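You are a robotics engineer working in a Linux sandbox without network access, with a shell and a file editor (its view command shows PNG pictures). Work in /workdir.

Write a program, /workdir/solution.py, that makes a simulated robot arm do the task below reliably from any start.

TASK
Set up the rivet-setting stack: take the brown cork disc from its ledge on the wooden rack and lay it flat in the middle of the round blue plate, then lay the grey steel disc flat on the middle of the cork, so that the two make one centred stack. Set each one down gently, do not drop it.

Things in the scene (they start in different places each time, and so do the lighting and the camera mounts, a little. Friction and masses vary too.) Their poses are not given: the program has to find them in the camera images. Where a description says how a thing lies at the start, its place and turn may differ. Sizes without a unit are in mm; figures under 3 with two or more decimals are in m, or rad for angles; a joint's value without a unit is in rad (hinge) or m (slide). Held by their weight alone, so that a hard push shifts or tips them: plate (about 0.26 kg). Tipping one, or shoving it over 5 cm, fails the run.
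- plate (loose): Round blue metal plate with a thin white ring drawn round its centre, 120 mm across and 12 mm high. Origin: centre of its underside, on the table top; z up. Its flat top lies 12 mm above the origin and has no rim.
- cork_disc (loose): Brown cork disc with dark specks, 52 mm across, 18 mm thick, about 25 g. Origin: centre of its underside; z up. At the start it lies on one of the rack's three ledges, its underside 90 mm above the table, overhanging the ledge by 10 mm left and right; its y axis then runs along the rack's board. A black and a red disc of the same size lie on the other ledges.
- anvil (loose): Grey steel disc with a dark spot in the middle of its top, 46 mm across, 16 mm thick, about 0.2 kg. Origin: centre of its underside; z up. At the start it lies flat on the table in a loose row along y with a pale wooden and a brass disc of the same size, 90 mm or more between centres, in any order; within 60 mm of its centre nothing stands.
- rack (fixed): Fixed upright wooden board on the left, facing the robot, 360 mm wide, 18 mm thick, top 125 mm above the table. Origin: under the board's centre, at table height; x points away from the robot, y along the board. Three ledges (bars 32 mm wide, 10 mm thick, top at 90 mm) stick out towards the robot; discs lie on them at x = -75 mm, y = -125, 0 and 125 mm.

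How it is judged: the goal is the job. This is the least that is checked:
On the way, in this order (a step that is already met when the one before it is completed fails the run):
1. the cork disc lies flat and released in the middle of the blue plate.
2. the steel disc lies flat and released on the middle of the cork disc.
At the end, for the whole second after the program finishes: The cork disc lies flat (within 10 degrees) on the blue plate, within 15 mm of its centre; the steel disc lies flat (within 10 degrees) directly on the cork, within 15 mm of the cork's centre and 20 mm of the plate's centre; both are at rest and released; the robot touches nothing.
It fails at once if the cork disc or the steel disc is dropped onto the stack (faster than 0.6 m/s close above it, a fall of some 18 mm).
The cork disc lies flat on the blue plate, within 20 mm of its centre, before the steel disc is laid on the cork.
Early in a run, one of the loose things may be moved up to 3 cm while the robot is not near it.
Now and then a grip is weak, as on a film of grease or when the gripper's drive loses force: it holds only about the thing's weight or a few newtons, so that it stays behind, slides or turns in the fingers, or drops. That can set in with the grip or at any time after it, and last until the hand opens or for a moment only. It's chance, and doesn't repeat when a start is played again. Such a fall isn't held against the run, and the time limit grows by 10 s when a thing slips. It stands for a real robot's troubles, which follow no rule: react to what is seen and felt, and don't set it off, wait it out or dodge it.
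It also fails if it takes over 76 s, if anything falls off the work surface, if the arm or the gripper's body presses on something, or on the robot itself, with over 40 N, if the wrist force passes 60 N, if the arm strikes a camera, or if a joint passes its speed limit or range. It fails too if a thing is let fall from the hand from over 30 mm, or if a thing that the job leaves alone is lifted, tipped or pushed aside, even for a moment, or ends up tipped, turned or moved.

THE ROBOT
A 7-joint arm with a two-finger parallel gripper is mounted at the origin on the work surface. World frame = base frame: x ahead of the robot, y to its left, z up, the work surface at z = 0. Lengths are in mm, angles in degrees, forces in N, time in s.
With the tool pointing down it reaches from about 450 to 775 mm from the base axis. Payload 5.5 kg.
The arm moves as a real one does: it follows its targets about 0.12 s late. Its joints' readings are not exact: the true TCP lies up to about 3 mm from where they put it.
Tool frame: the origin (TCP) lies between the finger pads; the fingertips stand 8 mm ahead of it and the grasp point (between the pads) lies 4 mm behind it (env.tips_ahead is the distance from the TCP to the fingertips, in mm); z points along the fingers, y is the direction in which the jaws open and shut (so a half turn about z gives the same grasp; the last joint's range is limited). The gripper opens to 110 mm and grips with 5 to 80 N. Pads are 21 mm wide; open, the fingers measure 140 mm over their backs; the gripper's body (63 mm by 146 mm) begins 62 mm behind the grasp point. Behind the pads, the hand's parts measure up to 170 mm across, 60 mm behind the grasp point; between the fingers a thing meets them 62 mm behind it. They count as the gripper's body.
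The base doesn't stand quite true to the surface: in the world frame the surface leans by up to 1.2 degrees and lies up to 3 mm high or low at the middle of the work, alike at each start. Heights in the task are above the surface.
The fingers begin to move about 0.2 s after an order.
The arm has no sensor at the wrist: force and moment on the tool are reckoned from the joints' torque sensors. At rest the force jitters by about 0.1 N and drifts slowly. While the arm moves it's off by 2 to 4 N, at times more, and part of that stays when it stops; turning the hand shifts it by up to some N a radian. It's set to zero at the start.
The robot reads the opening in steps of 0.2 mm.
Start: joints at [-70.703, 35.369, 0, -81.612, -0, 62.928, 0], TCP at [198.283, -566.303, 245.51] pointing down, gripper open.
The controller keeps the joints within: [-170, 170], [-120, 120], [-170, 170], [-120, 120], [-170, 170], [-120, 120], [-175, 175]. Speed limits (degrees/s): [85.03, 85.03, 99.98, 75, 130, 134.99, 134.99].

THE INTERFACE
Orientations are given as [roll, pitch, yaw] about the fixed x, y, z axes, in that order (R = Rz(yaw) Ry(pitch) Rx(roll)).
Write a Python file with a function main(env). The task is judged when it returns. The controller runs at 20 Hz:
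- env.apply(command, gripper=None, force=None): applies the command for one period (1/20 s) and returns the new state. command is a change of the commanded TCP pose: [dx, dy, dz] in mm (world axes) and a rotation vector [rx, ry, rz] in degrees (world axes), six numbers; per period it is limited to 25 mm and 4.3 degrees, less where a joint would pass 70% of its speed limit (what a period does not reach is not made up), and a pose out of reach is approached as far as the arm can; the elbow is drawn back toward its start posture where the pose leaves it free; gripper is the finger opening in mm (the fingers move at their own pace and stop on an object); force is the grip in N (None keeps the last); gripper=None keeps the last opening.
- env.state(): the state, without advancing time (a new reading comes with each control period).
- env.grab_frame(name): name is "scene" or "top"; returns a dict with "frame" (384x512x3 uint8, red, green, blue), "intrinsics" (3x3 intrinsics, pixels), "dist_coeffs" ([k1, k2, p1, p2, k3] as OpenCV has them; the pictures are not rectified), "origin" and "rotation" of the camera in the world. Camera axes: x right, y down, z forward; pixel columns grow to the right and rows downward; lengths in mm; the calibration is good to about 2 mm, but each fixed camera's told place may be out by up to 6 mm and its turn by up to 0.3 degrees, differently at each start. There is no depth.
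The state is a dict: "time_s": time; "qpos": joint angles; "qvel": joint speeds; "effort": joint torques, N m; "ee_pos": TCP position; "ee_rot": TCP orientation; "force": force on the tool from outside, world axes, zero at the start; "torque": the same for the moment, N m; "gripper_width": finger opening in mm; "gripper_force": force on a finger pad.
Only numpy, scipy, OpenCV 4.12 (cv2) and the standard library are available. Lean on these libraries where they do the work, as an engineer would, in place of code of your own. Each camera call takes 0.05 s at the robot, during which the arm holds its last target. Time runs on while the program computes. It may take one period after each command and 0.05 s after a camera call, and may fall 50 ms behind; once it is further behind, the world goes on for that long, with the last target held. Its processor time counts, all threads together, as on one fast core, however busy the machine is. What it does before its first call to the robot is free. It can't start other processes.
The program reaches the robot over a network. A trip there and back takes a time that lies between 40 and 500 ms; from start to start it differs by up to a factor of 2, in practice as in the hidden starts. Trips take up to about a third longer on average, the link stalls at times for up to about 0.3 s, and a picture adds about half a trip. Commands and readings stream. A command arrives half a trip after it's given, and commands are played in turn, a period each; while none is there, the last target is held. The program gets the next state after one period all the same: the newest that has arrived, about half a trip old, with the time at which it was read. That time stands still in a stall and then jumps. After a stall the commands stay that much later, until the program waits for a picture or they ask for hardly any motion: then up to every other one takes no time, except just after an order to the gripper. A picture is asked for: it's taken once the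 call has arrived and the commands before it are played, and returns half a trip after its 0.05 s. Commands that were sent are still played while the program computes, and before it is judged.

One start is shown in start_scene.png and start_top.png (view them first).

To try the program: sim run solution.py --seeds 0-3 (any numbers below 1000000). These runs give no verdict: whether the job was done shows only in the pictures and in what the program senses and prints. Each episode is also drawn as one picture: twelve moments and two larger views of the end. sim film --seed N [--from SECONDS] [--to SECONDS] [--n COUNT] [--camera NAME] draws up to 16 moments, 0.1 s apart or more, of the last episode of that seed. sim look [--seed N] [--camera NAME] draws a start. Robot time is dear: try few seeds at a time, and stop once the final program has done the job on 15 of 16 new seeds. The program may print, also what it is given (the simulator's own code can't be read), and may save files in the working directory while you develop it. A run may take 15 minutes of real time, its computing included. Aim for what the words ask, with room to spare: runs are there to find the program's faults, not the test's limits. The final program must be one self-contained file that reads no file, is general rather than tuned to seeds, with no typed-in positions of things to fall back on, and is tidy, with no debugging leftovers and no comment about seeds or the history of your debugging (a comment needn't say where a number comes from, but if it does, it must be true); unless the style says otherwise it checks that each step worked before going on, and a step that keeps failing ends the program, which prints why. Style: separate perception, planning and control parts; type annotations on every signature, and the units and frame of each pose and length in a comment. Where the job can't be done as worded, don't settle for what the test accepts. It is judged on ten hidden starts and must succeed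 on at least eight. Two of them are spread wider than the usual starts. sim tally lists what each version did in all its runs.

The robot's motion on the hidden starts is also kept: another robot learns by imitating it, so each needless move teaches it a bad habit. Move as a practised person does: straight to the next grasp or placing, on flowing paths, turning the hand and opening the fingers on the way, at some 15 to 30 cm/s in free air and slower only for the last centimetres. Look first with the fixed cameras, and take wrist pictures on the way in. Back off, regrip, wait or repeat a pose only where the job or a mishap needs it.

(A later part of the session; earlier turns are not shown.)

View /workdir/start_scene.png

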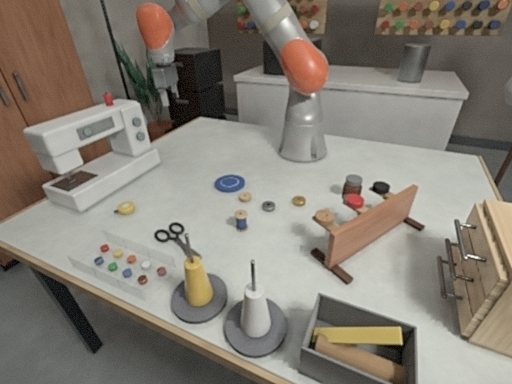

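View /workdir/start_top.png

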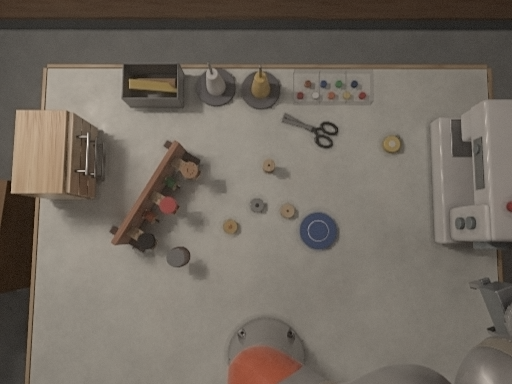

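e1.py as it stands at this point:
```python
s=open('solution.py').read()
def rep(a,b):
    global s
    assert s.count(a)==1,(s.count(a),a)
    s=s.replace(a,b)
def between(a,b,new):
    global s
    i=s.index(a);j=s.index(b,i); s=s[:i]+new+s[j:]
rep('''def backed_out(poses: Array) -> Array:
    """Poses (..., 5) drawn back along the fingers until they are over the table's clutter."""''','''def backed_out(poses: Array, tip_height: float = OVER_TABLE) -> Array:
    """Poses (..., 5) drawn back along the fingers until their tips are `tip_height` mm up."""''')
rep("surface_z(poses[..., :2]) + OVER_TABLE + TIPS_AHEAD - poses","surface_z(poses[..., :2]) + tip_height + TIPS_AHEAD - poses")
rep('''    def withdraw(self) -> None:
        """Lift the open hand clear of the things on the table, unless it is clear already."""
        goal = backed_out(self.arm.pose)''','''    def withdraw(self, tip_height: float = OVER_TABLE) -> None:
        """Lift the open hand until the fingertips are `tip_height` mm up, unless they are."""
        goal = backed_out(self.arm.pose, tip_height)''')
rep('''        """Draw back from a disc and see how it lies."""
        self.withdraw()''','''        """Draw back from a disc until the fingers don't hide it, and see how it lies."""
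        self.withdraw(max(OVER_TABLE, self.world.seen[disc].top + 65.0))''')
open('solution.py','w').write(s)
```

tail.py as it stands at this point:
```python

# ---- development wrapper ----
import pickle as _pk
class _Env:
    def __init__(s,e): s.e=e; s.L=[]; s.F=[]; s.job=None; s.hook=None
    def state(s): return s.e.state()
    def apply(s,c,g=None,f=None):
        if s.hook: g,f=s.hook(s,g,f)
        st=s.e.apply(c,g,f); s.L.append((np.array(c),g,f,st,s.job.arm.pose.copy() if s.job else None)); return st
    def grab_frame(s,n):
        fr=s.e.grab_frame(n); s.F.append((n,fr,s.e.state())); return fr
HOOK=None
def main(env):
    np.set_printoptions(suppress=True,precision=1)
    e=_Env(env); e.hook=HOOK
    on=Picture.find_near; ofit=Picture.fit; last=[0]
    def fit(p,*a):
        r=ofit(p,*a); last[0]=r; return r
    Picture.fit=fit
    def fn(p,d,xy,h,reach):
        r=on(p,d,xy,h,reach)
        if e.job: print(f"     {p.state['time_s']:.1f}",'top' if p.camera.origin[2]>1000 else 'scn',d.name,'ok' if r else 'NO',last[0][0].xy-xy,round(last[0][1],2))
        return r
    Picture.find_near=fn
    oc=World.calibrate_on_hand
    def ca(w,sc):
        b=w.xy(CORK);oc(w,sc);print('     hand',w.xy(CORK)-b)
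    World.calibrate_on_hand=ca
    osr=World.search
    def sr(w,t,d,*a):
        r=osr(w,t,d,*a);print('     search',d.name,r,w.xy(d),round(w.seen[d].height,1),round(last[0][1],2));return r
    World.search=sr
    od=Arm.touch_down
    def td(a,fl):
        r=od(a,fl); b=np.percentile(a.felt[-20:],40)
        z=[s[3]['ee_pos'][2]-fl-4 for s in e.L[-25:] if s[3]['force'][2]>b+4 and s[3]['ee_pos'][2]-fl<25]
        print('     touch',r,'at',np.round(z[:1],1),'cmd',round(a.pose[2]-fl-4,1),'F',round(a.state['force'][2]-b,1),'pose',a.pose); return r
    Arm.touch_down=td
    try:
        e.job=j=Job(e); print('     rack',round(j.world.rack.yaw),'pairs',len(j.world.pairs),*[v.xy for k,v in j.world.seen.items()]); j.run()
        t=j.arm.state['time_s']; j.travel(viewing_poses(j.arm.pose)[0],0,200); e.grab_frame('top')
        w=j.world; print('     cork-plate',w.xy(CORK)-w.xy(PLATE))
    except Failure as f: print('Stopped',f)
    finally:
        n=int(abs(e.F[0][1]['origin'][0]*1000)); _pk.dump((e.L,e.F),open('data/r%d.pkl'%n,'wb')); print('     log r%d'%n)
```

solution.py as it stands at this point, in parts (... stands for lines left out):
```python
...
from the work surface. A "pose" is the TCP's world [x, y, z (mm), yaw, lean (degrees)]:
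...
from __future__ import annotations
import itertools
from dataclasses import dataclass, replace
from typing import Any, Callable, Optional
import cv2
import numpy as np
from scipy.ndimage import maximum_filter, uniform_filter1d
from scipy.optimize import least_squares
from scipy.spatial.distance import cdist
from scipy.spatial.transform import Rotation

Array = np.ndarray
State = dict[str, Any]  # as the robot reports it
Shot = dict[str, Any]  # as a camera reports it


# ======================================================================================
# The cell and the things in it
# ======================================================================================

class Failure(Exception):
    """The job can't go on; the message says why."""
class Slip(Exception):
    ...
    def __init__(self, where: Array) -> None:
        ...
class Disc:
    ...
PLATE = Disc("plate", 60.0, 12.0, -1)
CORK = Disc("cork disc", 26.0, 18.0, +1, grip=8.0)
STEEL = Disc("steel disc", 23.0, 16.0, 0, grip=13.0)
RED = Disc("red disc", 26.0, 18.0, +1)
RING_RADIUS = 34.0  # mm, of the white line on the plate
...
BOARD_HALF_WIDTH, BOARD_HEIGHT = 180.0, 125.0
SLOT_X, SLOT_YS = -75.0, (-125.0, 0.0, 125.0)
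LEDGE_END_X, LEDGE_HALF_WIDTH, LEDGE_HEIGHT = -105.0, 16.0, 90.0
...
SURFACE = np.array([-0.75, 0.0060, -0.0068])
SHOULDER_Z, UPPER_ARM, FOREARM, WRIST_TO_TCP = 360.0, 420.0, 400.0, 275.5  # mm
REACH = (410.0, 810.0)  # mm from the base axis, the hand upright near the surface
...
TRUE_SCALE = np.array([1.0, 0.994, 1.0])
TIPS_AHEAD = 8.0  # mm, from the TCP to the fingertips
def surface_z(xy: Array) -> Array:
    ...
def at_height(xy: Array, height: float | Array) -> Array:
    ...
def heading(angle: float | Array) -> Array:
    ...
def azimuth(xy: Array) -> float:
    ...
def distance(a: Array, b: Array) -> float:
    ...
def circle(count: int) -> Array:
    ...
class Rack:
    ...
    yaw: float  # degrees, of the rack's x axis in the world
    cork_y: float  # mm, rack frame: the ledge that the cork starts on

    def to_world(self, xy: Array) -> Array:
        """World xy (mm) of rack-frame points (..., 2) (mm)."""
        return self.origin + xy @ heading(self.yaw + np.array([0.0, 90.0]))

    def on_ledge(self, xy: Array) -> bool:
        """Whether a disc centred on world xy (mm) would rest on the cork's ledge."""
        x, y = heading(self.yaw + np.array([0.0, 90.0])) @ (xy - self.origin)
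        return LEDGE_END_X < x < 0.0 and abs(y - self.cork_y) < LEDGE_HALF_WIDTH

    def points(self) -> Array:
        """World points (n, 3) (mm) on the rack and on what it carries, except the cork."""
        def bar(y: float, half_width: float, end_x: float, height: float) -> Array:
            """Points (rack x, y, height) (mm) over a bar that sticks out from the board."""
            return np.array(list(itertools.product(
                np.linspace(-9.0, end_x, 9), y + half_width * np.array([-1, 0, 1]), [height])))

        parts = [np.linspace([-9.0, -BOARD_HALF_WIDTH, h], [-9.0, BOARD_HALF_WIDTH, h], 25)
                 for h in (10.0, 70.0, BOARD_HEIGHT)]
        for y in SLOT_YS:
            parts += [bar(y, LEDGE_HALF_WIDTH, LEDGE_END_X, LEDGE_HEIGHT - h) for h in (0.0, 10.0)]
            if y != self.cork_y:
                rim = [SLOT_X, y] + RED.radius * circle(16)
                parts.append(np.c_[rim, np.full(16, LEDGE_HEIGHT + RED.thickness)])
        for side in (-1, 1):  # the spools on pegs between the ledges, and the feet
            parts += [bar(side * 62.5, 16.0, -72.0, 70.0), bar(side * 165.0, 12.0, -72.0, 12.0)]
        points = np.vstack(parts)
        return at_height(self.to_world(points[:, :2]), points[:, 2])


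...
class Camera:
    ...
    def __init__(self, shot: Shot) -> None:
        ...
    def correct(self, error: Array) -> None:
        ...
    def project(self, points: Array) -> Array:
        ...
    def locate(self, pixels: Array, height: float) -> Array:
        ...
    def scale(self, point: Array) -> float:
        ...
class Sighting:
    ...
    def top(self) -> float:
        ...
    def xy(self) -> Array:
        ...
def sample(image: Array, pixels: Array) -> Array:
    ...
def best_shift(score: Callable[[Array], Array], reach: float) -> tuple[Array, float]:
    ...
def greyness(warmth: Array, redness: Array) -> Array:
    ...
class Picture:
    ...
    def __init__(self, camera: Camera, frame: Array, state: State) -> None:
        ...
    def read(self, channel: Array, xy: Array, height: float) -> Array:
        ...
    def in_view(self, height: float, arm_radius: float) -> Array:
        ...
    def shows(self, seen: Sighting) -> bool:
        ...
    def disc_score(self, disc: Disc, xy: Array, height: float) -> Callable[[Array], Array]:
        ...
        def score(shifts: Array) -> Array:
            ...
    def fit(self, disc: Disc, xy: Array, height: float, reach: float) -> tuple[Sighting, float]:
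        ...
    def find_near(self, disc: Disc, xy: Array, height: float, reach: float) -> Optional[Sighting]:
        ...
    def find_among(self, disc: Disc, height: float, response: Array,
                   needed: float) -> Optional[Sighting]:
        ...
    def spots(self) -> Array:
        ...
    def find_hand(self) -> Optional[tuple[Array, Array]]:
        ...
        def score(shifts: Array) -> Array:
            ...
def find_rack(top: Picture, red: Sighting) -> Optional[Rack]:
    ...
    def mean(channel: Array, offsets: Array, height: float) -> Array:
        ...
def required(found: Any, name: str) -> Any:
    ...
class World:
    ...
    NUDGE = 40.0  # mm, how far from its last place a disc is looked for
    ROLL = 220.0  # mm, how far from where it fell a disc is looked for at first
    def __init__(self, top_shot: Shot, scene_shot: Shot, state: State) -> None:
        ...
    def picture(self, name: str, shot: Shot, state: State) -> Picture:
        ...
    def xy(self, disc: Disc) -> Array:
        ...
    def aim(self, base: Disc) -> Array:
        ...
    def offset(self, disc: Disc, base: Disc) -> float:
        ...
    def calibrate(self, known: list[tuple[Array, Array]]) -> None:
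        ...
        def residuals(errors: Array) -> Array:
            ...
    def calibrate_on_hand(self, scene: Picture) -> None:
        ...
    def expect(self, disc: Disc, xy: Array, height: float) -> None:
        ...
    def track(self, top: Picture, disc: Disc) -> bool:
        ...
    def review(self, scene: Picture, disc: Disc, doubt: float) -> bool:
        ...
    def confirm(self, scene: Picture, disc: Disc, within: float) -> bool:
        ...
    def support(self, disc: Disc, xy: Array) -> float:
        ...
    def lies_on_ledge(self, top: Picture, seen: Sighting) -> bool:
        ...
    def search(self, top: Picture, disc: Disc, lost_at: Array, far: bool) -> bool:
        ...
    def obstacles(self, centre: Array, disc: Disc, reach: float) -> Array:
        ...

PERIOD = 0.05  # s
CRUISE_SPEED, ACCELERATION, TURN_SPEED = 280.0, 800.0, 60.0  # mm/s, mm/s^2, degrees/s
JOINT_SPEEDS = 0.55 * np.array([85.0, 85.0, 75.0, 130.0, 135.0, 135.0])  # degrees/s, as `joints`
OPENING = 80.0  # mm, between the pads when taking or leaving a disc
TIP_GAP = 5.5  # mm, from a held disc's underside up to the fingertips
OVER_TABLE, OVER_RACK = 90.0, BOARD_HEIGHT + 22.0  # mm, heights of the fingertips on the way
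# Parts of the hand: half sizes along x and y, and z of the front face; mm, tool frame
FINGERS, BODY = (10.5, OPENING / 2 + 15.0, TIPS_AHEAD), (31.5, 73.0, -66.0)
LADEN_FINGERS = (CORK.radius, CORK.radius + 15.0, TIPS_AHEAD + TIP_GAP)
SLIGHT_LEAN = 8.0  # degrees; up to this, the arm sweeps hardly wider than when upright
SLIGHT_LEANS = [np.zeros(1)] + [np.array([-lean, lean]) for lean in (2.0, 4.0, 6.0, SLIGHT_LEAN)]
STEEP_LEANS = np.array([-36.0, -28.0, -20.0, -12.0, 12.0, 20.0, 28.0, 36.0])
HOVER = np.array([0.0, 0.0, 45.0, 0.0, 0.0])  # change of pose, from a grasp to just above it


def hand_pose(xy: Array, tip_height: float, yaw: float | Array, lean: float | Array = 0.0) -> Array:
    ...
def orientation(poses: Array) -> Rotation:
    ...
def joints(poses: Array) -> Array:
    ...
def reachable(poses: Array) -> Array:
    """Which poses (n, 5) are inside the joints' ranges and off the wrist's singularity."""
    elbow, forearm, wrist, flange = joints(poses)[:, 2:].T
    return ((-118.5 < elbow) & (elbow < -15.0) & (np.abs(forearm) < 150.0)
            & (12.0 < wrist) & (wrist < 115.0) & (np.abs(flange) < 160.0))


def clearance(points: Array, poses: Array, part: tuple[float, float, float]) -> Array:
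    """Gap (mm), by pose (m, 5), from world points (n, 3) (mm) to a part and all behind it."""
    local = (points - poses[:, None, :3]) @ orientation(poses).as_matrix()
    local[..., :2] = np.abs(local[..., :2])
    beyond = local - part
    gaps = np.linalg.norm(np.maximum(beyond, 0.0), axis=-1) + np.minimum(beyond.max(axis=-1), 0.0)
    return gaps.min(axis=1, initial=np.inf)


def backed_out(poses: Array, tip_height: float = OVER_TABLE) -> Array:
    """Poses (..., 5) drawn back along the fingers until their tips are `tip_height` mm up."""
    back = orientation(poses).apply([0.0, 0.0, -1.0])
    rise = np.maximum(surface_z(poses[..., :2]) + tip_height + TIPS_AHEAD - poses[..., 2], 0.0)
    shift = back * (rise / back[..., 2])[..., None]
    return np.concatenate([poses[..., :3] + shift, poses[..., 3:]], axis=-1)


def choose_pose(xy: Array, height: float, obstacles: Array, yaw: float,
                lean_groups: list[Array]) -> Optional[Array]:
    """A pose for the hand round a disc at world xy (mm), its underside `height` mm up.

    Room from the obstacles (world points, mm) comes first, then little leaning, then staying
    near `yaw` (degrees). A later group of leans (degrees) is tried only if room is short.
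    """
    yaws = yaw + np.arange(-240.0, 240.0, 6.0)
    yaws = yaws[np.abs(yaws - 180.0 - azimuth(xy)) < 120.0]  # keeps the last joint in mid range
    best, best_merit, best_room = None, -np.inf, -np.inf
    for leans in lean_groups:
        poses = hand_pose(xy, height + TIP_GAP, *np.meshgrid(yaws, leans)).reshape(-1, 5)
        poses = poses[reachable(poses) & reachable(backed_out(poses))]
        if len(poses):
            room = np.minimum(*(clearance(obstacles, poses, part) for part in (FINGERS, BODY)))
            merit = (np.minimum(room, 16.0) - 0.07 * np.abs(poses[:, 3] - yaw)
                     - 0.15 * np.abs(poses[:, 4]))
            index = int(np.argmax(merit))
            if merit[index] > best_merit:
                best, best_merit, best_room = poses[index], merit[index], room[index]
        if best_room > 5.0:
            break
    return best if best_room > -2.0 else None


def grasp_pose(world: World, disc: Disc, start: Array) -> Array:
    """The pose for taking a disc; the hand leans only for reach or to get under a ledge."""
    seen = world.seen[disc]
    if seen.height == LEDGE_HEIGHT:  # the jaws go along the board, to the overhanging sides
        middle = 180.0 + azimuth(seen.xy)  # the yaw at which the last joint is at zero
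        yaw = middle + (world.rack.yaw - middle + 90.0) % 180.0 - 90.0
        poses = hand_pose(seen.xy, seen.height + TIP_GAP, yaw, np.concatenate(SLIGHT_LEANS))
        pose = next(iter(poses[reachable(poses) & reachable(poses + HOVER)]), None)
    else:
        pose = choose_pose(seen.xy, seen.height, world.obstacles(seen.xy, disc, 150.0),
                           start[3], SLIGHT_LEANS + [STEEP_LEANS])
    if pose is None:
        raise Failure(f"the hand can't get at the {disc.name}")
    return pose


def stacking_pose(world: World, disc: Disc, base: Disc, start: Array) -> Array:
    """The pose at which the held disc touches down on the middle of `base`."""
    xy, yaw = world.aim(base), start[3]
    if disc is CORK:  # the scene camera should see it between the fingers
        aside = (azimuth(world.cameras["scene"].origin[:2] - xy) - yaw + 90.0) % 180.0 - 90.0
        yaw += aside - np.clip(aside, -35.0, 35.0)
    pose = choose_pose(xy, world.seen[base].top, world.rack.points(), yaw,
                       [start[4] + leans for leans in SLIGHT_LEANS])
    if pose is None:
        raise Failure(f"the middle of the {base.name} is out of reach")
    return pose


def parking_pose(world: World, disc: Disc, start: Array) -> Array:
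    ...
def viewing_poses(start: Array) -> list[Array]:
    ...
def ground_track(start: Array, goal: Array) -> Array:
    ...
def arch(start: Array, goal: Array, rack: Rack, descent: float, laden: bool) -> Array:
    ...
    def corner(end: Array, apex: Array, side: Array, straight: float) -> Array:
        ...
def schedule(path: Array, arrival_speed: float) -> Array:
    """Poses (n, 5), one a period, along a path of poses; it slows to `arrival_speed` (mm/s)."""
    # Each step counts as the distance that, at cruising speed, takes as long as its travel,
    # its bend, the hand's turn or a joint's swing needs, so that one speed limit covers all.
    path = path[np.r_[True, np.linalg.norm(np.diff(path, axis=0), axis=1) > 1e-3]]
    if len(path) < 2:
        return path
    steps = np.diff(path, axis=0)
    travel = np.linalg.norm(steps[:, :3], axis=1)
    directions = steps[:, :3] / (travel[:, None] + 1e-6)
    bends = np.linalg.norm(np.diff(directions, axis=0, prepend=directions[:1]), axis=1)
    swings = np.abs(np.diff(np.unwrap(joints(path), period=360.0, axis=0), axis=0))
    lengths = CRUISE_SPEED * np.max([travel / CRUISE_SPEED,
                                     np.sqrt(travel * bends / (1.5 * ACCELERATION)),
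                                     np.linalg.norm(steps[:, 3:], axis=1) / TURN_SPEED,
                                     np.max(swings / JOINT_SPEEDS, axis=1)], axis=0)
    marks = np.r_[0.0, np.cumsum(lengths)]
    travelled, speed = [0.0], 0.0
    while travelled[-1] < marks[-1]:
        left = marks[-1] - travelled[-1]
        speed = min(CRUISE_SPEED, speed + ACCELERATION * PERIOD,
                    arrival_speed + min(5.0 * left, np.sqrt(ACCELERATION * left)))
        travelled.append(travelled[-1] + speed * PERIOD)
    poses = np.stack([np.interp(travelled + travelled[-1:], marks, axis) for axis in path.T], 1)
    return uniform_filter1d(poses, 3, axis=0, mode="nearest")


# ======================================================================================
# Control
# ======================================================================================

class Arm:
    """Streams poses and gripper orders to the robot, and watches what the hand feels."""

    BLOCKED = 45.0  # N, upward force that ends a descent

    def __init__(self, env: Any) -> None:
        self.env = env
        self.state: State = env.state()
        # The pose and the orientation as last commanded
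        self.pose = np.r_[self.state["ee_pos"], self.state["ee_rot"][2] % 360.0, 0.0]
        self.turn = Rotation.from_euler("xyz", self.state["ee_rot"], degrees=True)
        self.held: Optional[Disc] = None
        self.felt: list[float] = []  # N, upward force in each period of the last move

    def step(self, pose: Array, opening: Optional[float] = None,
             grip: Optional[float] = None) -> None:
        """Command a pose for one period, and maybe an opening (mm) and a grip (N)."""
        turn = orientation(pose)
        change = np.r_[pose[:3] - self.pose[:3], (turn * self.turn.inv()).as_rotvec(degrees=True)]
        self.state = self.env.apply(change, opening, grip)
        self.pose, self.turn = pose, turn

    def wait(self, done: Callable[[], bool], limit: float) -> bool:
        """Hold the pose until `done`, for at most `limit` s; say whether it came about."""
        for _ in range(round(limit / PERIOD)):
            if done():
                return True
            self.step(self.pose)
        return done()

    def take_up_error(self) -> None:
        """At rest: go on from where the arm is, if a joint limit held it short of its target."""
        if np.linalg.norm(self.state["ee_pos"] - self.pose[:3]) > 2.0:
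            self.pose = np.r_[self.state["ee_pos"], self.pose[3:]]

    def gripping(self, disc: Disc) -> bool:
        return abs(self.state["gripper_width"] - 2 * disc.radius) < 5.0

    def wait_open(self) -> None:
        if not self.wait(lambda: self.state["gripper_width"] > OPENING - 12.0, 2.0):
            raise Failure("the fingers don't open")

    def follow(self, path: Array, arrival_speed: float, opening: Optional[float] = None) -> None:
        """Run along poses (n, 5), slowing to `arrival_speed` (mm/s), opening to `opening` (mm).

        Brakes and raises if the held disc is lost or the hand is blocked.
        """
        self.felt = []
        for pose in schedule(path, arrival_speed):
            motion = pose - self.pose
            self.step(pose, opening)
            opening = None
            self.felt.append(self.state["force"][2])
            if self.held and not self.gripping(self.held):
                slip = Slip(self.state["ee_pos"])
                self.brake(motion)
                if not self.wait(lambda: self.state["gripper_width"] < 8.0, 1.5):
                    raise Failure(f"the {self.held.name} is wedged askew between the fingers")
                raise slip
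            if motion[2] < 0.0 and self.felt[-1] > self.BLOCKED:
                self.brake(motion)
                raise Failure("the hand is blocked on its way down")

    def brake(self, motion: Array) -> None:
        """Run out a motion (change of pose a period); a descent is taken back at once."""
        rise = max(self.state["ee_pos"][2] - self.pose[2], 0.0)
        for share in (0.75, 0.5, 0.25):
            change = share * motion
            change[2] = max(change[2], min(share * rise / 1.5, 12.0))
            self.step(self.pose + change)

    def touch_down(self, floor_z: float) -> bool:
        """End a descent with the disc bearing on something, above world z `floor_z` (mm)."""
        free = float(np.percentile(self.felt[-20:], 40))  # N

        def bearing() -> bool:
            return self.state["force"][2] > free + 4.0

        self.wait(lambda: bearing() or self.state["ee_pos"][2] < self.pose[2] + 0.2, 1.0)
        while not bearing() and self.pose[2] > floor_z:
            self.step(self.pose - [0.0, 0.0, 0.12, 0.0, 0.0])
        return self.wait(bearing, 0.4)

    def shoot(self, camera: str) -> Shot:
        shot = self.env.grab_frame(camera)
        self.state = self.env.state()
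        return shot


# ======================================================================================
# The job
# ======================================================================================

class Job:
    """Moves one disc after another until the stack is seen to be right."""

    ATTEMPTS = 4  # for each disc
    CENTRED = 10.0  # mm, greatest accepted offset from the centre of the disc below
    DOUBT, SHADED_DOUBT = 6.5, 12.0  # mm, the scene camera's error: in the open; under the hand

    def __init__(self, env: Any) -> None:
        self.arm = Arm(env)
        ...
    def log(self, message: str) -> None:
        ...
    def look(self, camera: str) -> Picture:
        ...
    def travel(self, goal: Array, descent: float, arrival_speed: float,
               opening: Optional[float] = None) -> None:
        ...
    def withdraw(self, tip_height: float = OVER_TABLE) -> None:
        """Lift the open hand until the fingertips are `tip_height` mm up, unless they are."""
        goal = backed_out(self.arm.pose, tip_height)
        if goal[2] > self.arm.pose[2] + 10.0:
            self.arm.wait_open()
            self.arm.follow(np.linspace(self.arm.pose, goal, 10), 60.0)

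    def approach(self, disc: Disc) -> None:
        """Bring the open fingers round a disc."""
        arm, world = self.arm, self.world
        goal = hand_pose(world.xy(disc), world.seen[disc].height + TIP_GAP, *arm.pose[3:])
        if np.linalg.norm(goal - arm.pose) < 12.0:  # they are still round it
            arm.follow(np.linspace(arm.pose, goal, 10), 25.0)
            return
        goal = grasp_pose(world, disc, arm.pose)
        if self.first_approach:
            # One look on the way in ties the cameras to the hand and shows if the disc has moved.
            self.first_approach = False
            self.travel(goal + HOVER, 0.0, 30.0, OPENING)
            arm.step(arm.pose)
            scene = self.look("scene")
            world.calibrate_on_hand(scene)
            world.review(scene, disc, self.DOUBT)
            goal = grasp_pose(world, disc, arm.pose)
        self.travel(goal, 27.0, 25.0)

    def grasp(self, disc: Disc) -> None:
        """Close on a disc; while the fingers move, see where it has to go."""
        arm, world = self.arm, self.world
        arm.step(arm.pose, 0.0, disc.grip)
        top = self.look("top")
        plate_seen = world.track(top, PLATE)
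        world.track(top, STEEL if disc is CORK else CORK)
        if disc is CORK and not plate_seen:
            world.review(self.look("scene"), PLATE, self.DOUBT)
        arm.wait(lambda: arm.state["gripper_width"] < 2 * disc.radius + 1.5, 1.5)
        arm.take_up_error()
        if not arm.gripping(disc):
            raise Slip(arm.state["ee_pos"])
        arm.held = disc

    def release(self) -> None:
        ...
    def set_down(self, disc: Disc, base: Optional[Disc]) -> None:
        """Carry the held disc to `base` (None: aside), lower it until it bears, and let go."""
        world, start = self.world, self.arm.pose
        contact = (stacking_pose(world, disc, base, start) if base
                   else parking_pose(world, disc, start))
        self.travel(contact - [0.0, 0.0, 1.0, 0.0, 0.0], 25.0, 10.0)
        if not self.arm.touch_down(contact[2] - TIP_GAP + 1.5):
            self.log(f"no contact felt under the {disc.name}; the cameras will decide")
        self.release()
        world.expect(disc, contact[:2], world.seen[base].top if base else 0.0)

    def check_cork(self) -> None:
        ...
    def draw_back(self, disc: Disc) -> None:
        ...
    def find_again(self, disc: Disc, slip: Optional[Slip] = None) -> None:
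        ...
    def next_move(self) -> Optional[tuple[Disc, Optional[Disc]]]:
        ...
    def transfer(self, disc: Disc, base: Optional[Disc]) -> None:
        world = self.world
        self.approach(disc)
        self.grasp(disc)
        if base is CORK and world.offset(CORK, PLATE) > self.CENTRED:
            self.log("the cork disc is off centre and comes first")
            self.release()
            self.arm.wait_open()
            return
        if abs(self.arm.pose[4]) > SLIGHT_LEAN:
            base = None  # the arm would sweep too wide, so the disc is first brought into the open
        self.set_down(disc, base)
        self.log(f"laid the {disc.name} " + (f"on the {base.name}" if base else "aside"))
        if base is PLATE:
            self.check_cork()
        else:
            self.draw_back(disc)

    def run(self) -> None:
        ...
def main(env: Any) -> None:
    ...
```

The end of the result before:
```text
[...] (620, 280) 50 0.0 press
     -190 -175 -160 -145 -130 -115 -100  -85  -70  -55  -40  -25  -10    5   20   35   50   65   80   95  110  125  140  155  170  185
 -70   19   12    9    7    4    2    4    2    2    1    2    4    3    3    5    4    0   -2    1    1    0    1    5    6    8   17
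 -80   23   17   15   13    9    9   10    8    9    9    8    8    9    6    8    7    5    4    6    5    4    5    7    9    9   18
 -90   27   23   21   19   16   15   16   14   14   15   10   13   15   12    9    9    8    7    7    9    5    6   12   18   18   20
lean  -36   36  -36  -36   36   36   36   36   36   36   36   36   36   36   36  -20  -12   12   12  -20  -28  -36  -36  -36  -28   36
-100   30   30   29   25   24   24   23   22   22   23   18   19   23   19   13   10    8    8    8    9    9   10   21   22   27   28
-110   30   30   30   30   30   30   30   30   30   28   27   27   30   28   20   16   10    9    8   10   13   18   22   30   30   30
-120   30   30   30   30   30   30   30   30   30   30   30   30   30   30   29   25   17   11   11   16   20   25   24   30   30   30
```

```bash
cd /workdir && ls; ls data; grep -l "force" *.py | head -30
```

```text
data
dev.py
e1.py
ed.py
explore.py
fin.py
go.sh
handfit.py
hc.py
hook.py
hs.py
hs2.py
o2.txt
o_new.txt
o_old.txt
out.txt
pics
prev.py
probe.py
proto.py
solution.py
start_scene.png
start_top.png
t1.py
t10.py
t11.py
t12.py
t13.py
t14.py
t15.py
t16.py
t17.py
t18.py
t19.py
t2.py
t20.py
t21.py
t22.py
t23.py
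t3.py
t4.py
t5.py
t6.py
t7.py
t8.py
t9.py
tail.py
v2.py
v3.py
view.py
vw.py
explore.pkl
p1799213912.044.pkl
p1799213912.236.pkl
p1799213912.395.pkl
p1799213912.429.pkl
p1799213916.340.pkl
p1799213916.855.pkl
p1799213916.982.pkl
p1799213917.024.pkl
r378484.pkl
r381637.pkl
r382682.pkl
r386379.pkl
r387681.pkl
r388564.pkl
r389038.pkl
r391619.pkl
r391988.pkl
r392539.pkl
r393049.pkl
r399210.pkl
r401246.pkl
r402281.pkl
r406076.pkl
r412799.pkl
r413509.pkl
r413603.pkl
r413991.pkl
r415212.pkl
r415903.pkl
r418410.pkl
r418777.pkl
r419680.pkl
dev.py
explore.py
prev.py
solution.py
t2.py
tail.py
v3.py
```

```bash
cd /workdir && cat explore.py v3.py; python3 - <<'E'
import pickle,numpy as np
d=pickle.load(open('data/explore.pkl','rb'));print(type(d),d.keys() if isinstance(d,dict) else [type(x) for x in d][:4])
E
```

```text
import pickle, numpy as np
from scipy.spatial.transform import Rotation as R
def main(env):
    s=env.state(); L=[]; F={}
    p=np.array(s['ee_pos']); rot=R.from_euler('xyz',s['ee_rot'],degrees=True); yaw=s['ee_rot'][2]
    def step(q,y,g=None,f=None):
        nonlocal p,rot,yaw,s
        r=R.from_euler('xyz',[180,0,y],degrees=True)
        s=env.apply(np.r_[q-p,(r*rot.inv()).as_rotvec(degrees=True)],g,f); p=np.array(q,float);rot=r;yaw=y
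        L.append((p.copy(),y,g,s))
    def go(q,y,v=250,g=None):
        a=p.copy();y0=yaw;q=np.array(q,float);n=int(max(np.linalg.norm(q-a)/v,abs(y-y0)/50,.3)*1.57*20)
        for i in range(1,n+1):
            u=(1-np.cos(np.pi*i/n))/2; step(a+(q-a)*u,y0+(y-y0)*u,g)
    def wait(n,g=None,f=None):
        for i in range(n): step(p,yaw,g,f)
    def pic(n):
        F[n]=(env.grab_frame('top'),env.grab_frame('scene'),env.state())
    def touch(n,v=8):
        wait(8);f0=s['force'][2]
        while s['force'][2]-f0<4 and p[2]>-8: step(p-[0,0,v/20],yaw)
        print(n,'detect',s['time_s'],s['ee_pos'].round(1),p.round(1),(s['force']).round(1),f0)
        wait(8); print('  rest',s['ee_pos'].round(1),s['force'].round(1))
    pic('start')
    go([500,-200,230],150,g=80); pic('mid'); go([583,196,150],240); wait(4); pic('hover')
    go([583,196,103],240,100); wait(4); pic('down'); wait(25,0,20); pic('closed')
    go([583,196,160],240,150); go([530,-165,160],200); go([530,-165,55],200);wait(4); pic('over')
    wait(1,0,6);go([530,-165,31],200,80); touch('plate',10); wait(15,80); go([530,-165,100],200);pic('placed')
    go([524,84,100],180); go([524,84,50],180);wait(4);pic('hover2'); go([524,84,14],180,80); wait(25,0,30); pic('closed2')
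    go([524,84,90],180,150);go([530,-165,90],180);wait(4);pic('over2');wait(1,0,8);go([530,-165,50],180,80);touch('stack',10);wait(15,80);go([530,-165,120],180);pic('placed2')
    wait(1,20)
    pickle.dump((L,F),open('data/explore.pkl','wb'))
    for x,y,z in ((450,-280,14.5),(640,-310,16),(680,20,15),(470,30,14),(400,170,13.5)):
        go([p[0],p[1],75],180);go([x,y,75],180);go([x,y,z],180,150);touch('table',2)
    go([p[0],p[1],75],180)
import pickle,numpy as np
np.set_printoptions(suppress=True,precision=1,linewidth=200)
L,F=pickle.load(open('data/explore.pkl','rb'))
lim=np.array([85,85,100,75,130,135,135])
for i,(p,y,g,s) in enumerate(L):
    t=s['time_s']
    if 5.7<t<9.7 or 16<t<19 or 22.5<t<25.5 or 28.5<t<30.3 or i%10==0: print(f"{t:.2f}",p,g,s['ee_pos']-p,s['force'],round(s['gripper_width'],1),round(s['gripper_force'],1),round((abs(s['qvel'])/lim).max(),2))
for n in F: print(n,F[n][2]['time_s'],F[n][2]['ee_pos'])
P=np.array([[450,-280,3.85],[640,-310,5.25],[680,20,3.2],[470,30,1.75],[400,170,.6]])
A=np.c_[np.ones(5),P[:,:2]];c=np.linalg.lstsq(A,P[:,2],rcond=None)[0];print(list(c),A@c-P[:,2])
<class 'tuple'> [<class 'list'>, <class 'dict'>]
```

```bash
cd /workdir && python3 - <<'E'
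import pickle,numpy as np
np.set_printoptions(suppress=True,precision=2,linewidth=200)
for n in ('413603','419680','402281'):
    L,F=pickle.load(open(f'data/r{n}.pkl','rb'))
    idx=[i for i,l in enumerate(L) if l[1]==80 and l[3]['force'][2]>6]
    for i in idx[-1:]:
        for l in L[i-14:i+8]: print(round(l[3]['time_s'],2),round(l[4][2],2),round(l[3]['ee_pos'][2],2),l[3]['force'])
    print()
E
```

```text
18.7 64.66 90.7 [ 1.02 -2.   -1.43]
18.73 59.42 87.78 [ 1.22 -1.3  -1.87]
18.79 55.42 82.18 [-0.55 -1.14 -1.52]
18.84 52.42 77.08 [-0.2  -0.01 -1.61]
18.89 50.17 71.73 [ 1.78  0.55 -1.71]
18.95 48.48 65.47 [ 1.69 -0.25 -2.01]
18.99 47.21 61.37 [ 1.62 -0.18 -2.09]
19.04 46.26 57.18 [ 2.1  -0.59 -3.35]
19.08 45.7 54.36 [ 1.61  0.3  -2.65]
19.14 45.44 51.3 [ 0.99 -0.61 -2.97]
19.19 45.41 49.32 [ 1.78  0.65 -2.27]
19.24 45.41 47.84 [ 1.25  1.02 -2.54]
19.29 45.41 46.77 [ 1.51  0.7  -1.85]
19.34 45.41 46.16 [-1.96  2.98 24.48]
19.39 45.41 45.93 [-2.53  2.77 23.99]
19.43 45.41 45.84 [-3.89  2.73 29.3 ]
19.49 45.41 45.76 [-3.45  2.05 25.21]
19.54 45.41 45.74 [-3.91  1.53 27.06]
19.59 45.41 45.74 [-3.99  1.66 26.99]
19.64 45.41 45.73 [-3.97  1.71 27.22]
19.68 45.41 45.73 [-4.13  1.73 27.21]
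19.75 45.41 45.54 [1.2  1.16 0.55]

20.88 69.48 96.37 [-1.17 -5.32  0.08]
20.93 63.94 92.45 [ 1.75 -5.69 -0.07]
21.0 59.27 85.35 [ 0.96 -4.94 -0.84]
21.02 55.77 83.65 [-0.48 -4.99 -1.09]
21.1 53.15 74.67 [ 0.58 -4.68 -0.6 ]
21.14 51.18 70.16 [ 1.09 -5.89 -0.04]
21.18 49.7 66.57 [ 1.18 -5.   -1.69]
21.23 48.59 61.74 [ 0.13 -4.31 -1.19]
21.28 47.82 57.22 [ 0.43 -4.33 -1.76]
21.32 47.41 55.16 [ 0.14 -3.91 -2.17]
21.37 47.27 52.68 [ 1.03 -3.35 -0.82]
21.44 47.27 50.05 [ 0.81 -4.33 -1.51]
21.48 47.27 49.2 [ 1.01 -4.37 -2.35]
21.54 47.27 48.09 [-4.43 -1.68 17.14]
21.57 47.27 48.03 [-4.86 -1.57 21.05]
21.64 47.27 47.96 [-6.23 -0.58 24.47]
21.68 47.27 47.95 [-6.73 -0.54 25.12]
21.73 47.27 47.94 [-6.85 -0.18 25.73]
21.8 47.27 47.95 [-6.19 -0.88 22.97]
21.85 47.27 47.93 [-6.3  -0.51 24.71]
21.9 47.27 47.92 [-6.32 -0.48 24.63]
21.94 47.27 47.92 [-6.35 -0.52 24.7 ]

22.64 45.78 46.43 [ 0.42 -1.47 -1.67]
22.68 45.66 46.34 [ 0.42 -1.6  -1.7 ]
22.76 45.54 46.16 [ 0.15 -1.4  -1.96]
22.82 45.42 45.99 [ 0.31 -1.64 -1.84]
22.87 45.3 45.89 [ 0.22 -1.55 -1.75]
22.9 45.18 45.81 [ 0.17 -1.69 -1.58]
22.96 45.06 45.67 [-0.01 -1.99 -1.58]
23.01 44.94 45.55 [-0.03 -1.92 -1.62]
23.07 44.82 45.39 [ 0.41 -1.57 -2.12]
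23.12 44.7 45.27 [ 0.31 -1.72 -2.17]
23.18 44.58 45.15 [ 0.18 -1.76 -2.06]
23.23 44.46 45.04 [ 0.26 -1.84 -2.3 ]
23.28 44.34 44.92 [-0.79 -1.57  2.01]
23.32 44.22 44.89 [-1.6  -1.35  4.49]
23.38 44.1 44.86 [-2.46 -1.22  7.81]
23.43 44.1 44.83 [-2.97 -1.19 10.64]
23.48 44.1 44.78 [-3.91 -0.75 14.37]
23.52 44.1 44.76 [-4.59 -0.63 16.41]
23.58 44.1 44.72 [-5.39 -0.5  20.26]
23.62 44.1 44.71 [-5.87 -0.32 21.02]
23.67 44.1 44.7 [-5.96 -0.01 21.43]
23.73 44.1 44.7 [-5.77 -0.48 21.76]
```

```bash
cd /workdir && cp solution.py v_before_slide.py && cat ed.py - > e1.py <<'E'
rep('''    def on_ledge(self, xy: Array) -> bool:
        """Whether a disc centred on world xy (mm) would rest on the cork's ledge."""
        x, y = heading(self.yaw + np.array([0.0, 90.0])) @ (xy - self.origin)
''','''    def from_world(self, xy: Array) -> Array:
        """Rack-frame xy (mm) of a world point xy (mm)."""
        return heading(self.yaw + np.array([0.0, 90.0])) @ (xy - self.origin)

    def on_ledge(self, xy: Array) -> bool:
        """Whether a disc centred on world xy (mm) would rest on the cork's ledge."""
        x, y = self.from_world(xy)
''')
rep('''            parts += [bar(side * 62.5, 16.0, -72.0, 70.0), bar(side * 165.0, 12.0, -72.0, 12.0)]
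''','''            parts += [bar(side * 62.5, 17.0, -62.0, 70.0), [[-72.0, side * 62.5, 60.0]],
                      bar(side * 165.0, 12.0, -72.0, 12.0)]
''')
rep('''SLIGHT_LEAN = 8.0''','''SHUT_FINGERS = (FINGERS[0], 15.0, TIPS_AHEAD)
SLIGHT_LEAN = 8.0''')
rep('''def choose_pose(xy: Array, height: float, obstacles: Array, yaw: float,
                lean_groups: list[Array]) -> Optional[Array]:
    """A pose for the hand round a disc at world xy (mm), its underside `height` mm up.
''','''def choose_pose(xy: Array, tip_height: float, obstacles: Array, yaw: float,
                lean_groups: list[Array], fingers: Part = FINGERS) -> tuple[Array, float]:
    """A pose at world xy (mm) with the fingertips `tip_height` mm up, and its room (mm).
''')
rep("near `yaw` (degrees). A later group of leans (degrees) is tried only if room is short.\n","near `yaw` (degrees). A later group of leans (degrees) is tried only if room is short.\n    The room is minus infinity if the place is out of reach.\n")
rep("best, best_merit, best_room = None, -np.inf, -np.inf","best, best_merit, best_room = hand_pose(xy, tip_height, yaw), -np.inf, -np.inf")
rep("hand_pose(xy, height + TIP_GAP, *np.meshgrid","hand_pose(xy, tip_height, *np.meshgrid")
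rep("for part in (FINGERS, BODY)))","for part in (fingers, BODY)))")
rep("    return best if best_room > -2.0 else None\n","    return best, best_room\n")
rep("part: tuple[float, float, float]) -> Array","part: Part) -> Array")
rep("Shot = dict[str, Any]  # as a camera reports it\n","Shot = dict[str, Any]  # as a camera reports it\nPart = tuple[float, float, float]  # of the hand: half sizes along x and y, front z; mm, tool frame\n")
rep("# Parts of the hand: half sizes along x and y, and z of the front face; mm, tool frame\n","# Parts of the hand, each a `Part`\n")
between("def grasp_pose","def stacking_pose",'''def grasp_pose(world: World, disc: Disc, start: Array) -> Optional[Array]:
    """The pose for taking a disc, if any; the hand leans only for reach or under a ledge."""
    seen = world.seen[disc]
    if seen.height == LEDGE_HEIGHT:  # the jaws go along the board, to the overhanging sides
        middle = 180.0 + azimuth(seen.xy)  # the yaw at which the last joint is at zero
        yaw = middle + (world.rack.yaw - middle + 90.0) % 180.0 - 90.0
        poses = hand_pose(seen.xy, seen.height + TIP_GAP, yaw, np.concatenate(SLIGHT_LEANS))
        return next(iter(poses[reachable(poses) & reachable(poses + HOVER)]), None)
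    pose, room = choose_pose(seen.xy, seen.height + TIP_GAP, world.obstacles(seen.xy, disc, 150.0),
                             start[3], SLIGHT_LEANS + [STEEP_LEANS])
    near_rack = clearance(world.rack.points(), pose[None], BODY)[0] < 2.0
    return pose if room > -2.0 and not near_rack else None


def sliding_poses(world: World, disc: Disc, start: Array) -> tuple[Array, Array]:
    """The first and last pose for sliding a disc out from the rack under the shut fingertips."""
    seen, outward = world.seen[disc], -heading(world.rack.yaw)
    obstacles = world.obstacles(seen.xy, disc, 200.0)
    low = obstacles[obstacles[:, 2] < surface_z(seen.xy) + 2 * disc.thickness, :2]
    first, room = choose_pose(seen.xy + 6.0 * outward, seen.top, obstacles, start[3],
                              SLIGHT_LEANS + [STEEP_LEANS], SHUT_FINGERS)
    rack_x = world.rack.from_world(seen.xy)[0]
    if room > -2.0 and rack_x < 0.0 and seen.height == 0.0:
        for length in np.arange(rack_x - LEDGE_END_X + 50.0, 10.0, -5.0):
            last = hand_pose(first[:2] + length * outward, seen.top, *first[3:])
            gap = cdist(low, [seen.xy + length * outward]).min(initial=np.inf) - disc.radius
            if gap > 8.0 and reachable(np.array([last, backed_out(last)])).all():
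                return first, last
    raise Failure(f"the hand can't get at the {disc.name}")


''')
rep('''    pose = choose_pose(xy, world.seen[base].top, world.rack.points(), yaw,
                       [start[4] + leans for leans in SLIGHT_LEANS])
    if pose is None:''','''    pose, room = choose_pose(xy, world.seen[base].top + TIP_GAP, world.rack.points(), yaw,
                             [start[4] + leans for leans in SLIGHT_LEANS])
    if room < 0.0:''')
rep('''    BLOCKED = 45.0  # N, upward force that ends a descent
''','''    BLOCKED = 45.0  # N, upward force that ends a descent
    PRESS, DRAG_SPEED = 14.0, 18.0  # N and mm/s, when sliding a disc under the fingertips
''')
between("    def touch_down","    def shoot",'''    def load(self) -> float:
        """Upward force (N) on the hand, beyond what was felt in the air on the way down."""
        return self.state["force"][2] - float(np.percentile(self.felt[-20:], 40))

    def touch_down(self, floor_z: float, speed: float) -> bool:
        """End a descent at `speed` (mm/s) in contact, above world z `floor_z` (mm)."""
        def bearing() -> bool:
            return self.load() > 4.0

        self.wait(lambda: bearing() or self.state["ee_pos"][2] < self.pose[2] + 0.2, 1.0)
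        while not bearing() and self.pose[2] > floor_z:
            self.step(self.pose - [0.0, 0.0, speed * PERIOD, 0.0, 0.0])
        return self.wait(bearing, 0.4)

    def drag(self, change: Array) -> None:
        """Make a change of pose slowly, in contact, giving way in z to keep up the pressure."""
        count = round(np.linalg.norm(change) / (self.DRAG_SPEED * PERIOD))
        for _ in range(count):
            give = 0.016 * (self.load() - self.PRESS) * PERIOD  # mm
            self.step(self.pose + change / count + [0.0, 0.0, give, 0.0, 0.0])

''')
between("    def approach","    def grasp(",'''    def approach(self, disc: Disc) -> bool:
        """Bring the open fingers round a disc; False if they have no room there."""
        arm, world = self.arm, self.world
        goal = hand_pose(world.xy(disc), world.seen[disc].height + TIP_GAP, *arm.pose[3:])
        if np.linalg.norm(goal - arm.pose) < 12.0:  # they are still round it
            arm.follow(np.linspace(arm.pose, goal, 10), 25.0)
            return True
        goal = grasp_pose(world, disc, arm.pose)
        if self.first_approach and goal is not None:
            # One look on the way in ties the cameras to the hand and shows if the disc has moved.
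            self.first_approach = False
            self.travel(goal + HOVER, 0.0, 30.0, OPENING)
            arm.step(arm.pose)
            scene = self.look("scene")
            world.calibrate_on_hand(scene)
            world.review(scene, disc, self.DOUBT)
            goal = grasp_pose(world, disc, arm.pose)
        if goal is not None:
            self.travel(goal, 27.0, 25.0)
        return goal is not None

    def slide_out(self, disc: Disc) -> None:
        """Press the shut fingertips on a disc that lies too deep under the rack, and pull."""
        arm, world = self.arm, self.world
        first, last = sliding_poses(world, disc, arm.pose)
        self.log(f"sliding the {disc.name} out from under the rack")
        self.withdraw()
        self.travel(first + [0.0, 0.0, 2.5, 0.0, 0.0], 27.0, 10.0, 0.0)
        if arm.touch_down(first[2] - 3.0, 1.2):
            arm.drag(last - first)
            world.expect(disc, world.xy(disc) + 0.6 * (last - first)[:2], 0.0)
        arm.follow(np.linspace(arm.pose, backed_out(arm.pose, OVER_TABLE + 20.0), 10), 60.0)
        self.release()
        self.find_again(disc)

''')
rep("touch_down(contact[2] - TIP_GAP + 1.5)","touch_down(contact[2] - TIP_GAP + 1.5, 2.4)")
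rep('''        self.approach(disc)
''','''        if not self.approach(disc):
            self.slide_out(disc)
            return
''')
rep("ATTEMPTS = 4","ATTEMPTS = 5")
open('solution.py','w').write(s)
E
python3 e1.py; awk 'length>100' solution.py
sed -i 's/def td(a,fl):/def td(a,fl,v):/; s/r=od(a,fl)/r=od(a,fl,v)/' tail.py
cat > t24.py <<'E'
import pickle,glob,time,numpy as np
import solution as S
np.set_printoptions(suppress=True,precision=1,linewidth=200)
rng=np.random.default_rng(0)
def chk(w,a,b,ds,part,laden=False,straight=False):
    p=S.schedule(np.linspace(a,b,10) if straight else S.arch(a,b,w.rack,ds,laden),20);R=w.rack.points();J=S.joints(p)
    f=S.clearance(R,p,part).min();bd=S.clearance(R,p,S.BODY).min()
    return '%4.0f%4.0f%s|'%(min(f,99),min(bd,99),'E' if J[:,2].min()<-119.3 else ' ')
for n in ('386379','393049','413509','389038'):
  L,F=pickle.load(open(f'data/r{n}.pkl','rb'));w=S.World(F[0][1],F[1][1],F[1][2]);s0=dict(w.seen);print(n,w.rack)
  for k in range(16):
    w.seen=dict(s0);loc=np.array([rng.uniform(-128,-78),rng.uniform(-150,150)]).round()
    if k==0: loc=w.rack.from_world(w.xy(S.STEEL))
    w.expect(S.STEEL,w.rack.to_world(loc),0);w.expect(S.CORK,w.xy(S.PLATE),12)
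    c=S.hand_pose(w.xy(S.PLATE),17.5,200.);out=str(loc)
    try:
      for it in range(3):
        t=time.process_time();g=S.grasp_pose(w,S.STEEL,c)
        if g is not None: break
        a,b=S.sliding_poses(w,S.STEEL,c);u=S.backed_out(b,110);v=S.viewing_poses(u)[0]
        out+=f' SLIDE {a[3:]} {S.distance(a,b):.0f} t{time.process_time()-t:.2f}'+chk(w,c,a,27,S.SHUT_FINGERS)+chk(w,a,b,0,S.SHUT_FINGERS,straight=True)+chk(w,b,u,0,S.SHUT_FINGERS,straight=True)+chk(w,u,v,0,S.FINGERS)
        w.expect(S.STEEL,w.xy(S.STEEL)+(b-a)[:2],0);c=v
      out+=f' GRASP {g[3:]}'+chk(w,c,g,27,S.FINGERS)
      d=S.parking_pose(w,S.STEEL,g) if abs(g[4])>8 else S.stacking_pose(w,S.STEEL,S.CORK,g)
      out+=chk(w,g,d,25,(20,20,13),True)
    except S.Failure as e: out+=' FAIL '+str(e)
    print(out)
E
python3 t24.py
```

```text
386379 Rack(origin=array([605.5, 187.3]), yaw=np.float64(27.607220931881194), cork_y=-125.0)
[-86.9 -45. ] SLIDE [110. -12.] 68 t0.18   8   6 |   9   6 |  51   9 |  32  86 | GRASP [210.3   0. ]  38  15 |  32  15 |
[-126. -145.] GRASP [212.  28.]  38  24 |  28  25 |
[-87. 124.] FAIL the hand can't get at the steel disc
[-98.  69.] SLIDE [122.  -6.] 57 t0.14  16   4 |  17   2 |  54   6 |  26  72 | GRASP [206.8   0. ]  39  17 |  36  17 |
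[-101.  131.] GRASP [128.  36.]   3   3 |   8   3 |
[ -87. -149.] SLIDE [242.  36.] 68 t0.17  14  13 |  15  14 |  62  65 |  99  99 | GRASP [207.3   0. ]  39  18 |  30  18 |
[ -85. -140.] FAIL the hand can't get at the steel disc
[-92. -97.] FAIL the hand can't get at the steel disc
[-85.  12.] FAIL the hand can't get at the steel disc
[-113.  -23.] GRASP [236.  28.]  18   6 |  10   6 |
[-127. -113.] GRASP [224.  28.]  27  16 |  25  17 |
[-94.  44.] SLIDE [122.  12.] 61 t0.15  13   3 |  15   0 |  50   7 |  33  69 | GRASP [207.3   0. ]  40  18 |  31  18 |
[-97. -35.] SLIDE [110. -20.] 58 t0.18  19   7 |  20   8 |  50   8 |  31  79 | GRASP [209.9   0. ]  40  16 |  31  16 |
[-78. 144.] FAIL the hand can't get at the steel disc
[-94.  45.] SLIDE [128.   8.] 61 t0.15   9   2 |  16  -1 |  50   7 |  35  72 | GRASP [206.6   0. ]  40  17 |  32  17 |
[-94. -33.] SLIDE [110. -20.] 61 t0.17  16   5 |  17   6 |  49  10 |  32  78 | GRASP [210.1   0. ]  40  16 |  31  16 |
393049 Rack(origin=array([573.3, 234.9]), yaw=np.float64(38.5123754982569), cork_y=0.0)
[-144.8  -10. ] GRASP [218.   0.]  29   8 |  20   8 |
[-102.  -57.] SLIDE [128.   0.] 53 t0.07  21  10 |  22  10 |  51  10 |  38  77 | GRASP [130.6   0. ]  28   7 |  37   7 |
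[-104.  117.] SLIDE [278.  28.] 31 t0.09   1   4 |  10   4 |  31   9 |  35  76 | GRASP [217.7   6. ]  25   6 |  13   6 |
[-81. -43.] SLIDE [128.  -6.] 74 t0.16   5   5 |   5   5 |  47   6 |  34  73 | GRASP [107.   0.]  29   9 |  29   9 |
[-99. -53.] SLIDE [128.   0.] 56 t0.07  18   6 |  19   6 |  49   6 |  34  77 | GRASP [125.   0.]  28   9 |  34   9 |
[-98. -49.] SLIDE [128.  -4.] 57 t0.10  17   7 |  18   7 |  49   8 |  36  74 | GRASP [118.7   0. ]  29   9 |  32   9 |
[-108.  117.] SLIDE [278.  28.] 27 t0.11   3   6 |  12   4 |  31   9 |  35  76 | GRASP [217.7   6. ]  25   6 |  13   6 |
[-117.   37.] FAIL the hand can't get at the steel disc
[-124.  100.] GRASP [248.  12.]  19   4 |   9   4 |
[-89. -78.] SLIDE [134.  12.] 46 t0.19   9   7 |  10   8 |  39  10 |  26  84 | GRASP [215.4   8. ]  26   5 |  22   5 |
[ -84. -132.] GRASP [128. -36.]  10   2 |  -4   2 |
[-111. -105.] GRASP [230.  36.]  16  12 |  18  12 |
[-105.   89.] SLIDE [122. -20.] 50 t0.11  20   8 |  27   8 |  50   8 |  29  79 | GRASP [215.3   0. ]  36  15 |  29  15 |
[-116. -134.] GRASP [230.  36.]  22  23 |  19  23 |
[-108.  -90.] FAIL the hand can't get at the steel disc
[-123.   24.] SLIDE [200.   8.] 22 t0.12  21   6 |  23   6 |  43  23 |  50  86 | GRASP [199.9   0. ]  30   9 |  20   9 |
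413509 Rack(origin=array([536.5, 232.4]), yaw=np.float64(25.774778445432997), cork_y=125.0)
[-149.4   52.3] GRASP [206.   0.]  29  13 |  20  13 |
[-118.  133.] GRASP [116.  36.]   8   5 |  10   6 |
[-110. -118.] FAIL the hand can't get at the steel disc
[-97. 128.] FAIL the hand can't get at the steel disc
[-106.  136.] GRASP [116.  36.]   7   8 |  12   9 |
[-103.  -22.] FAIL the hand can't get at the steel disc
[-97. 149.] FAIL the hand can't get at the steel disc
[-81. -12.] FAIL the hand can't get at the steel disc
[-90.  -1.] SLIDE [140.  36.] 15 t0.16  -7  -2 |   4  -2 |   9   4 |  30  65 | FAIL the hand can't get at the steel disc
[-102.   86.] SLIDE [116. -12.] 53 t0.12  19   9 |  22   9 |  47  10 |  35  68 | GRASP [205.5   0. ]  35  18 |  28  18 |
[-107.   70.] SLIDE [110.   0.] 48 t0.06  24   8 |  27   5 |  50  10 |  34  77 | GRASP [206.   0.]  35  18 |  28  18 |
[-92. 130.] GRASP [116.  36.]   4   2 |   2   3 |
[-122.   69.] SLIDE [116.   0.] 33 t0.06  28   8 |  31   8 |  51   8 |  34  77 | GRASP [205.8   0. ]  35  18 |  28  18 |
[-82. 140.] FAIL the hand can't get at the steel disc
[-127.  109.] FAIL the hand can't get at the steel disc
[-79. 137.] GRASP [122.  36.]   1   1 |  -4   3 |
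389038 Rack(origin=array([646.8, 264.9]), yaw=np.float64(41.18179844400744), cork_y=-125.0)
[-157.   -43.2] GRASP [218.   0.]  39  17 |  32  17 |
[-84.  97.] SLIDE [230.  28.] 16 t0.14  -1  -1 |   3   0 |  16   9E|  42  95E| FAIL the hand can't get at the steel disc
[-104.  -80.] GRASP [224.  36.]  23   9 |  17  10 |
[-88. 127.] FAIL the hand can't get at the steel disc
[-115.   12.] GRASP [236.  36.]  28  16 |  21  16 |
[-106.  129.] GRASP [254.  36.]  17   3 |   8   4 |
[-126.   70.] GRASP [236.  28.]  25   6 |  38   6 |
[ -97. -141.] GRASP [224.  36.]  11   5 |   7   6 |
[ -92. -145.] SLIDE [266.  36.] 63 t0.13  16  15 |  16  16 |  58  57 |  99  99 | GRASP [220.6   0. ]  39  18 |  30  18 |
[-90.   4.] FAIL the hand can't get at the steel disc
[ -82. -130.] SLIDE [218.  36.] 73 t0.13   6   6 |   6   6 |  65  69 |  99  99 | GRASP [218.2   0. ]  38  17 |  29  17 |
[ -86. -130.] SLIDE [218.  36.] 69 t0.13   9   8 |   9   9 |  65  69 |  99  99 | GRASP [218.2   0. ]  38  17 |  29  17 |
[-111.  -21.] GRASP [224.  36.]  31  20 |  21  20 |
[-80.  19.] FAIL the hand can't get at the steel disc
[-115.  -77.] GRASP [218.  36.]  32  20 |  28  20 |
[-84. -82.] SLIDE [140.   8.] 71 t0.11   6   5 |   6   2 |  48  10 |  38  72 | GRASP [220.5   0. ]  40  18 |  31  18 |
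```

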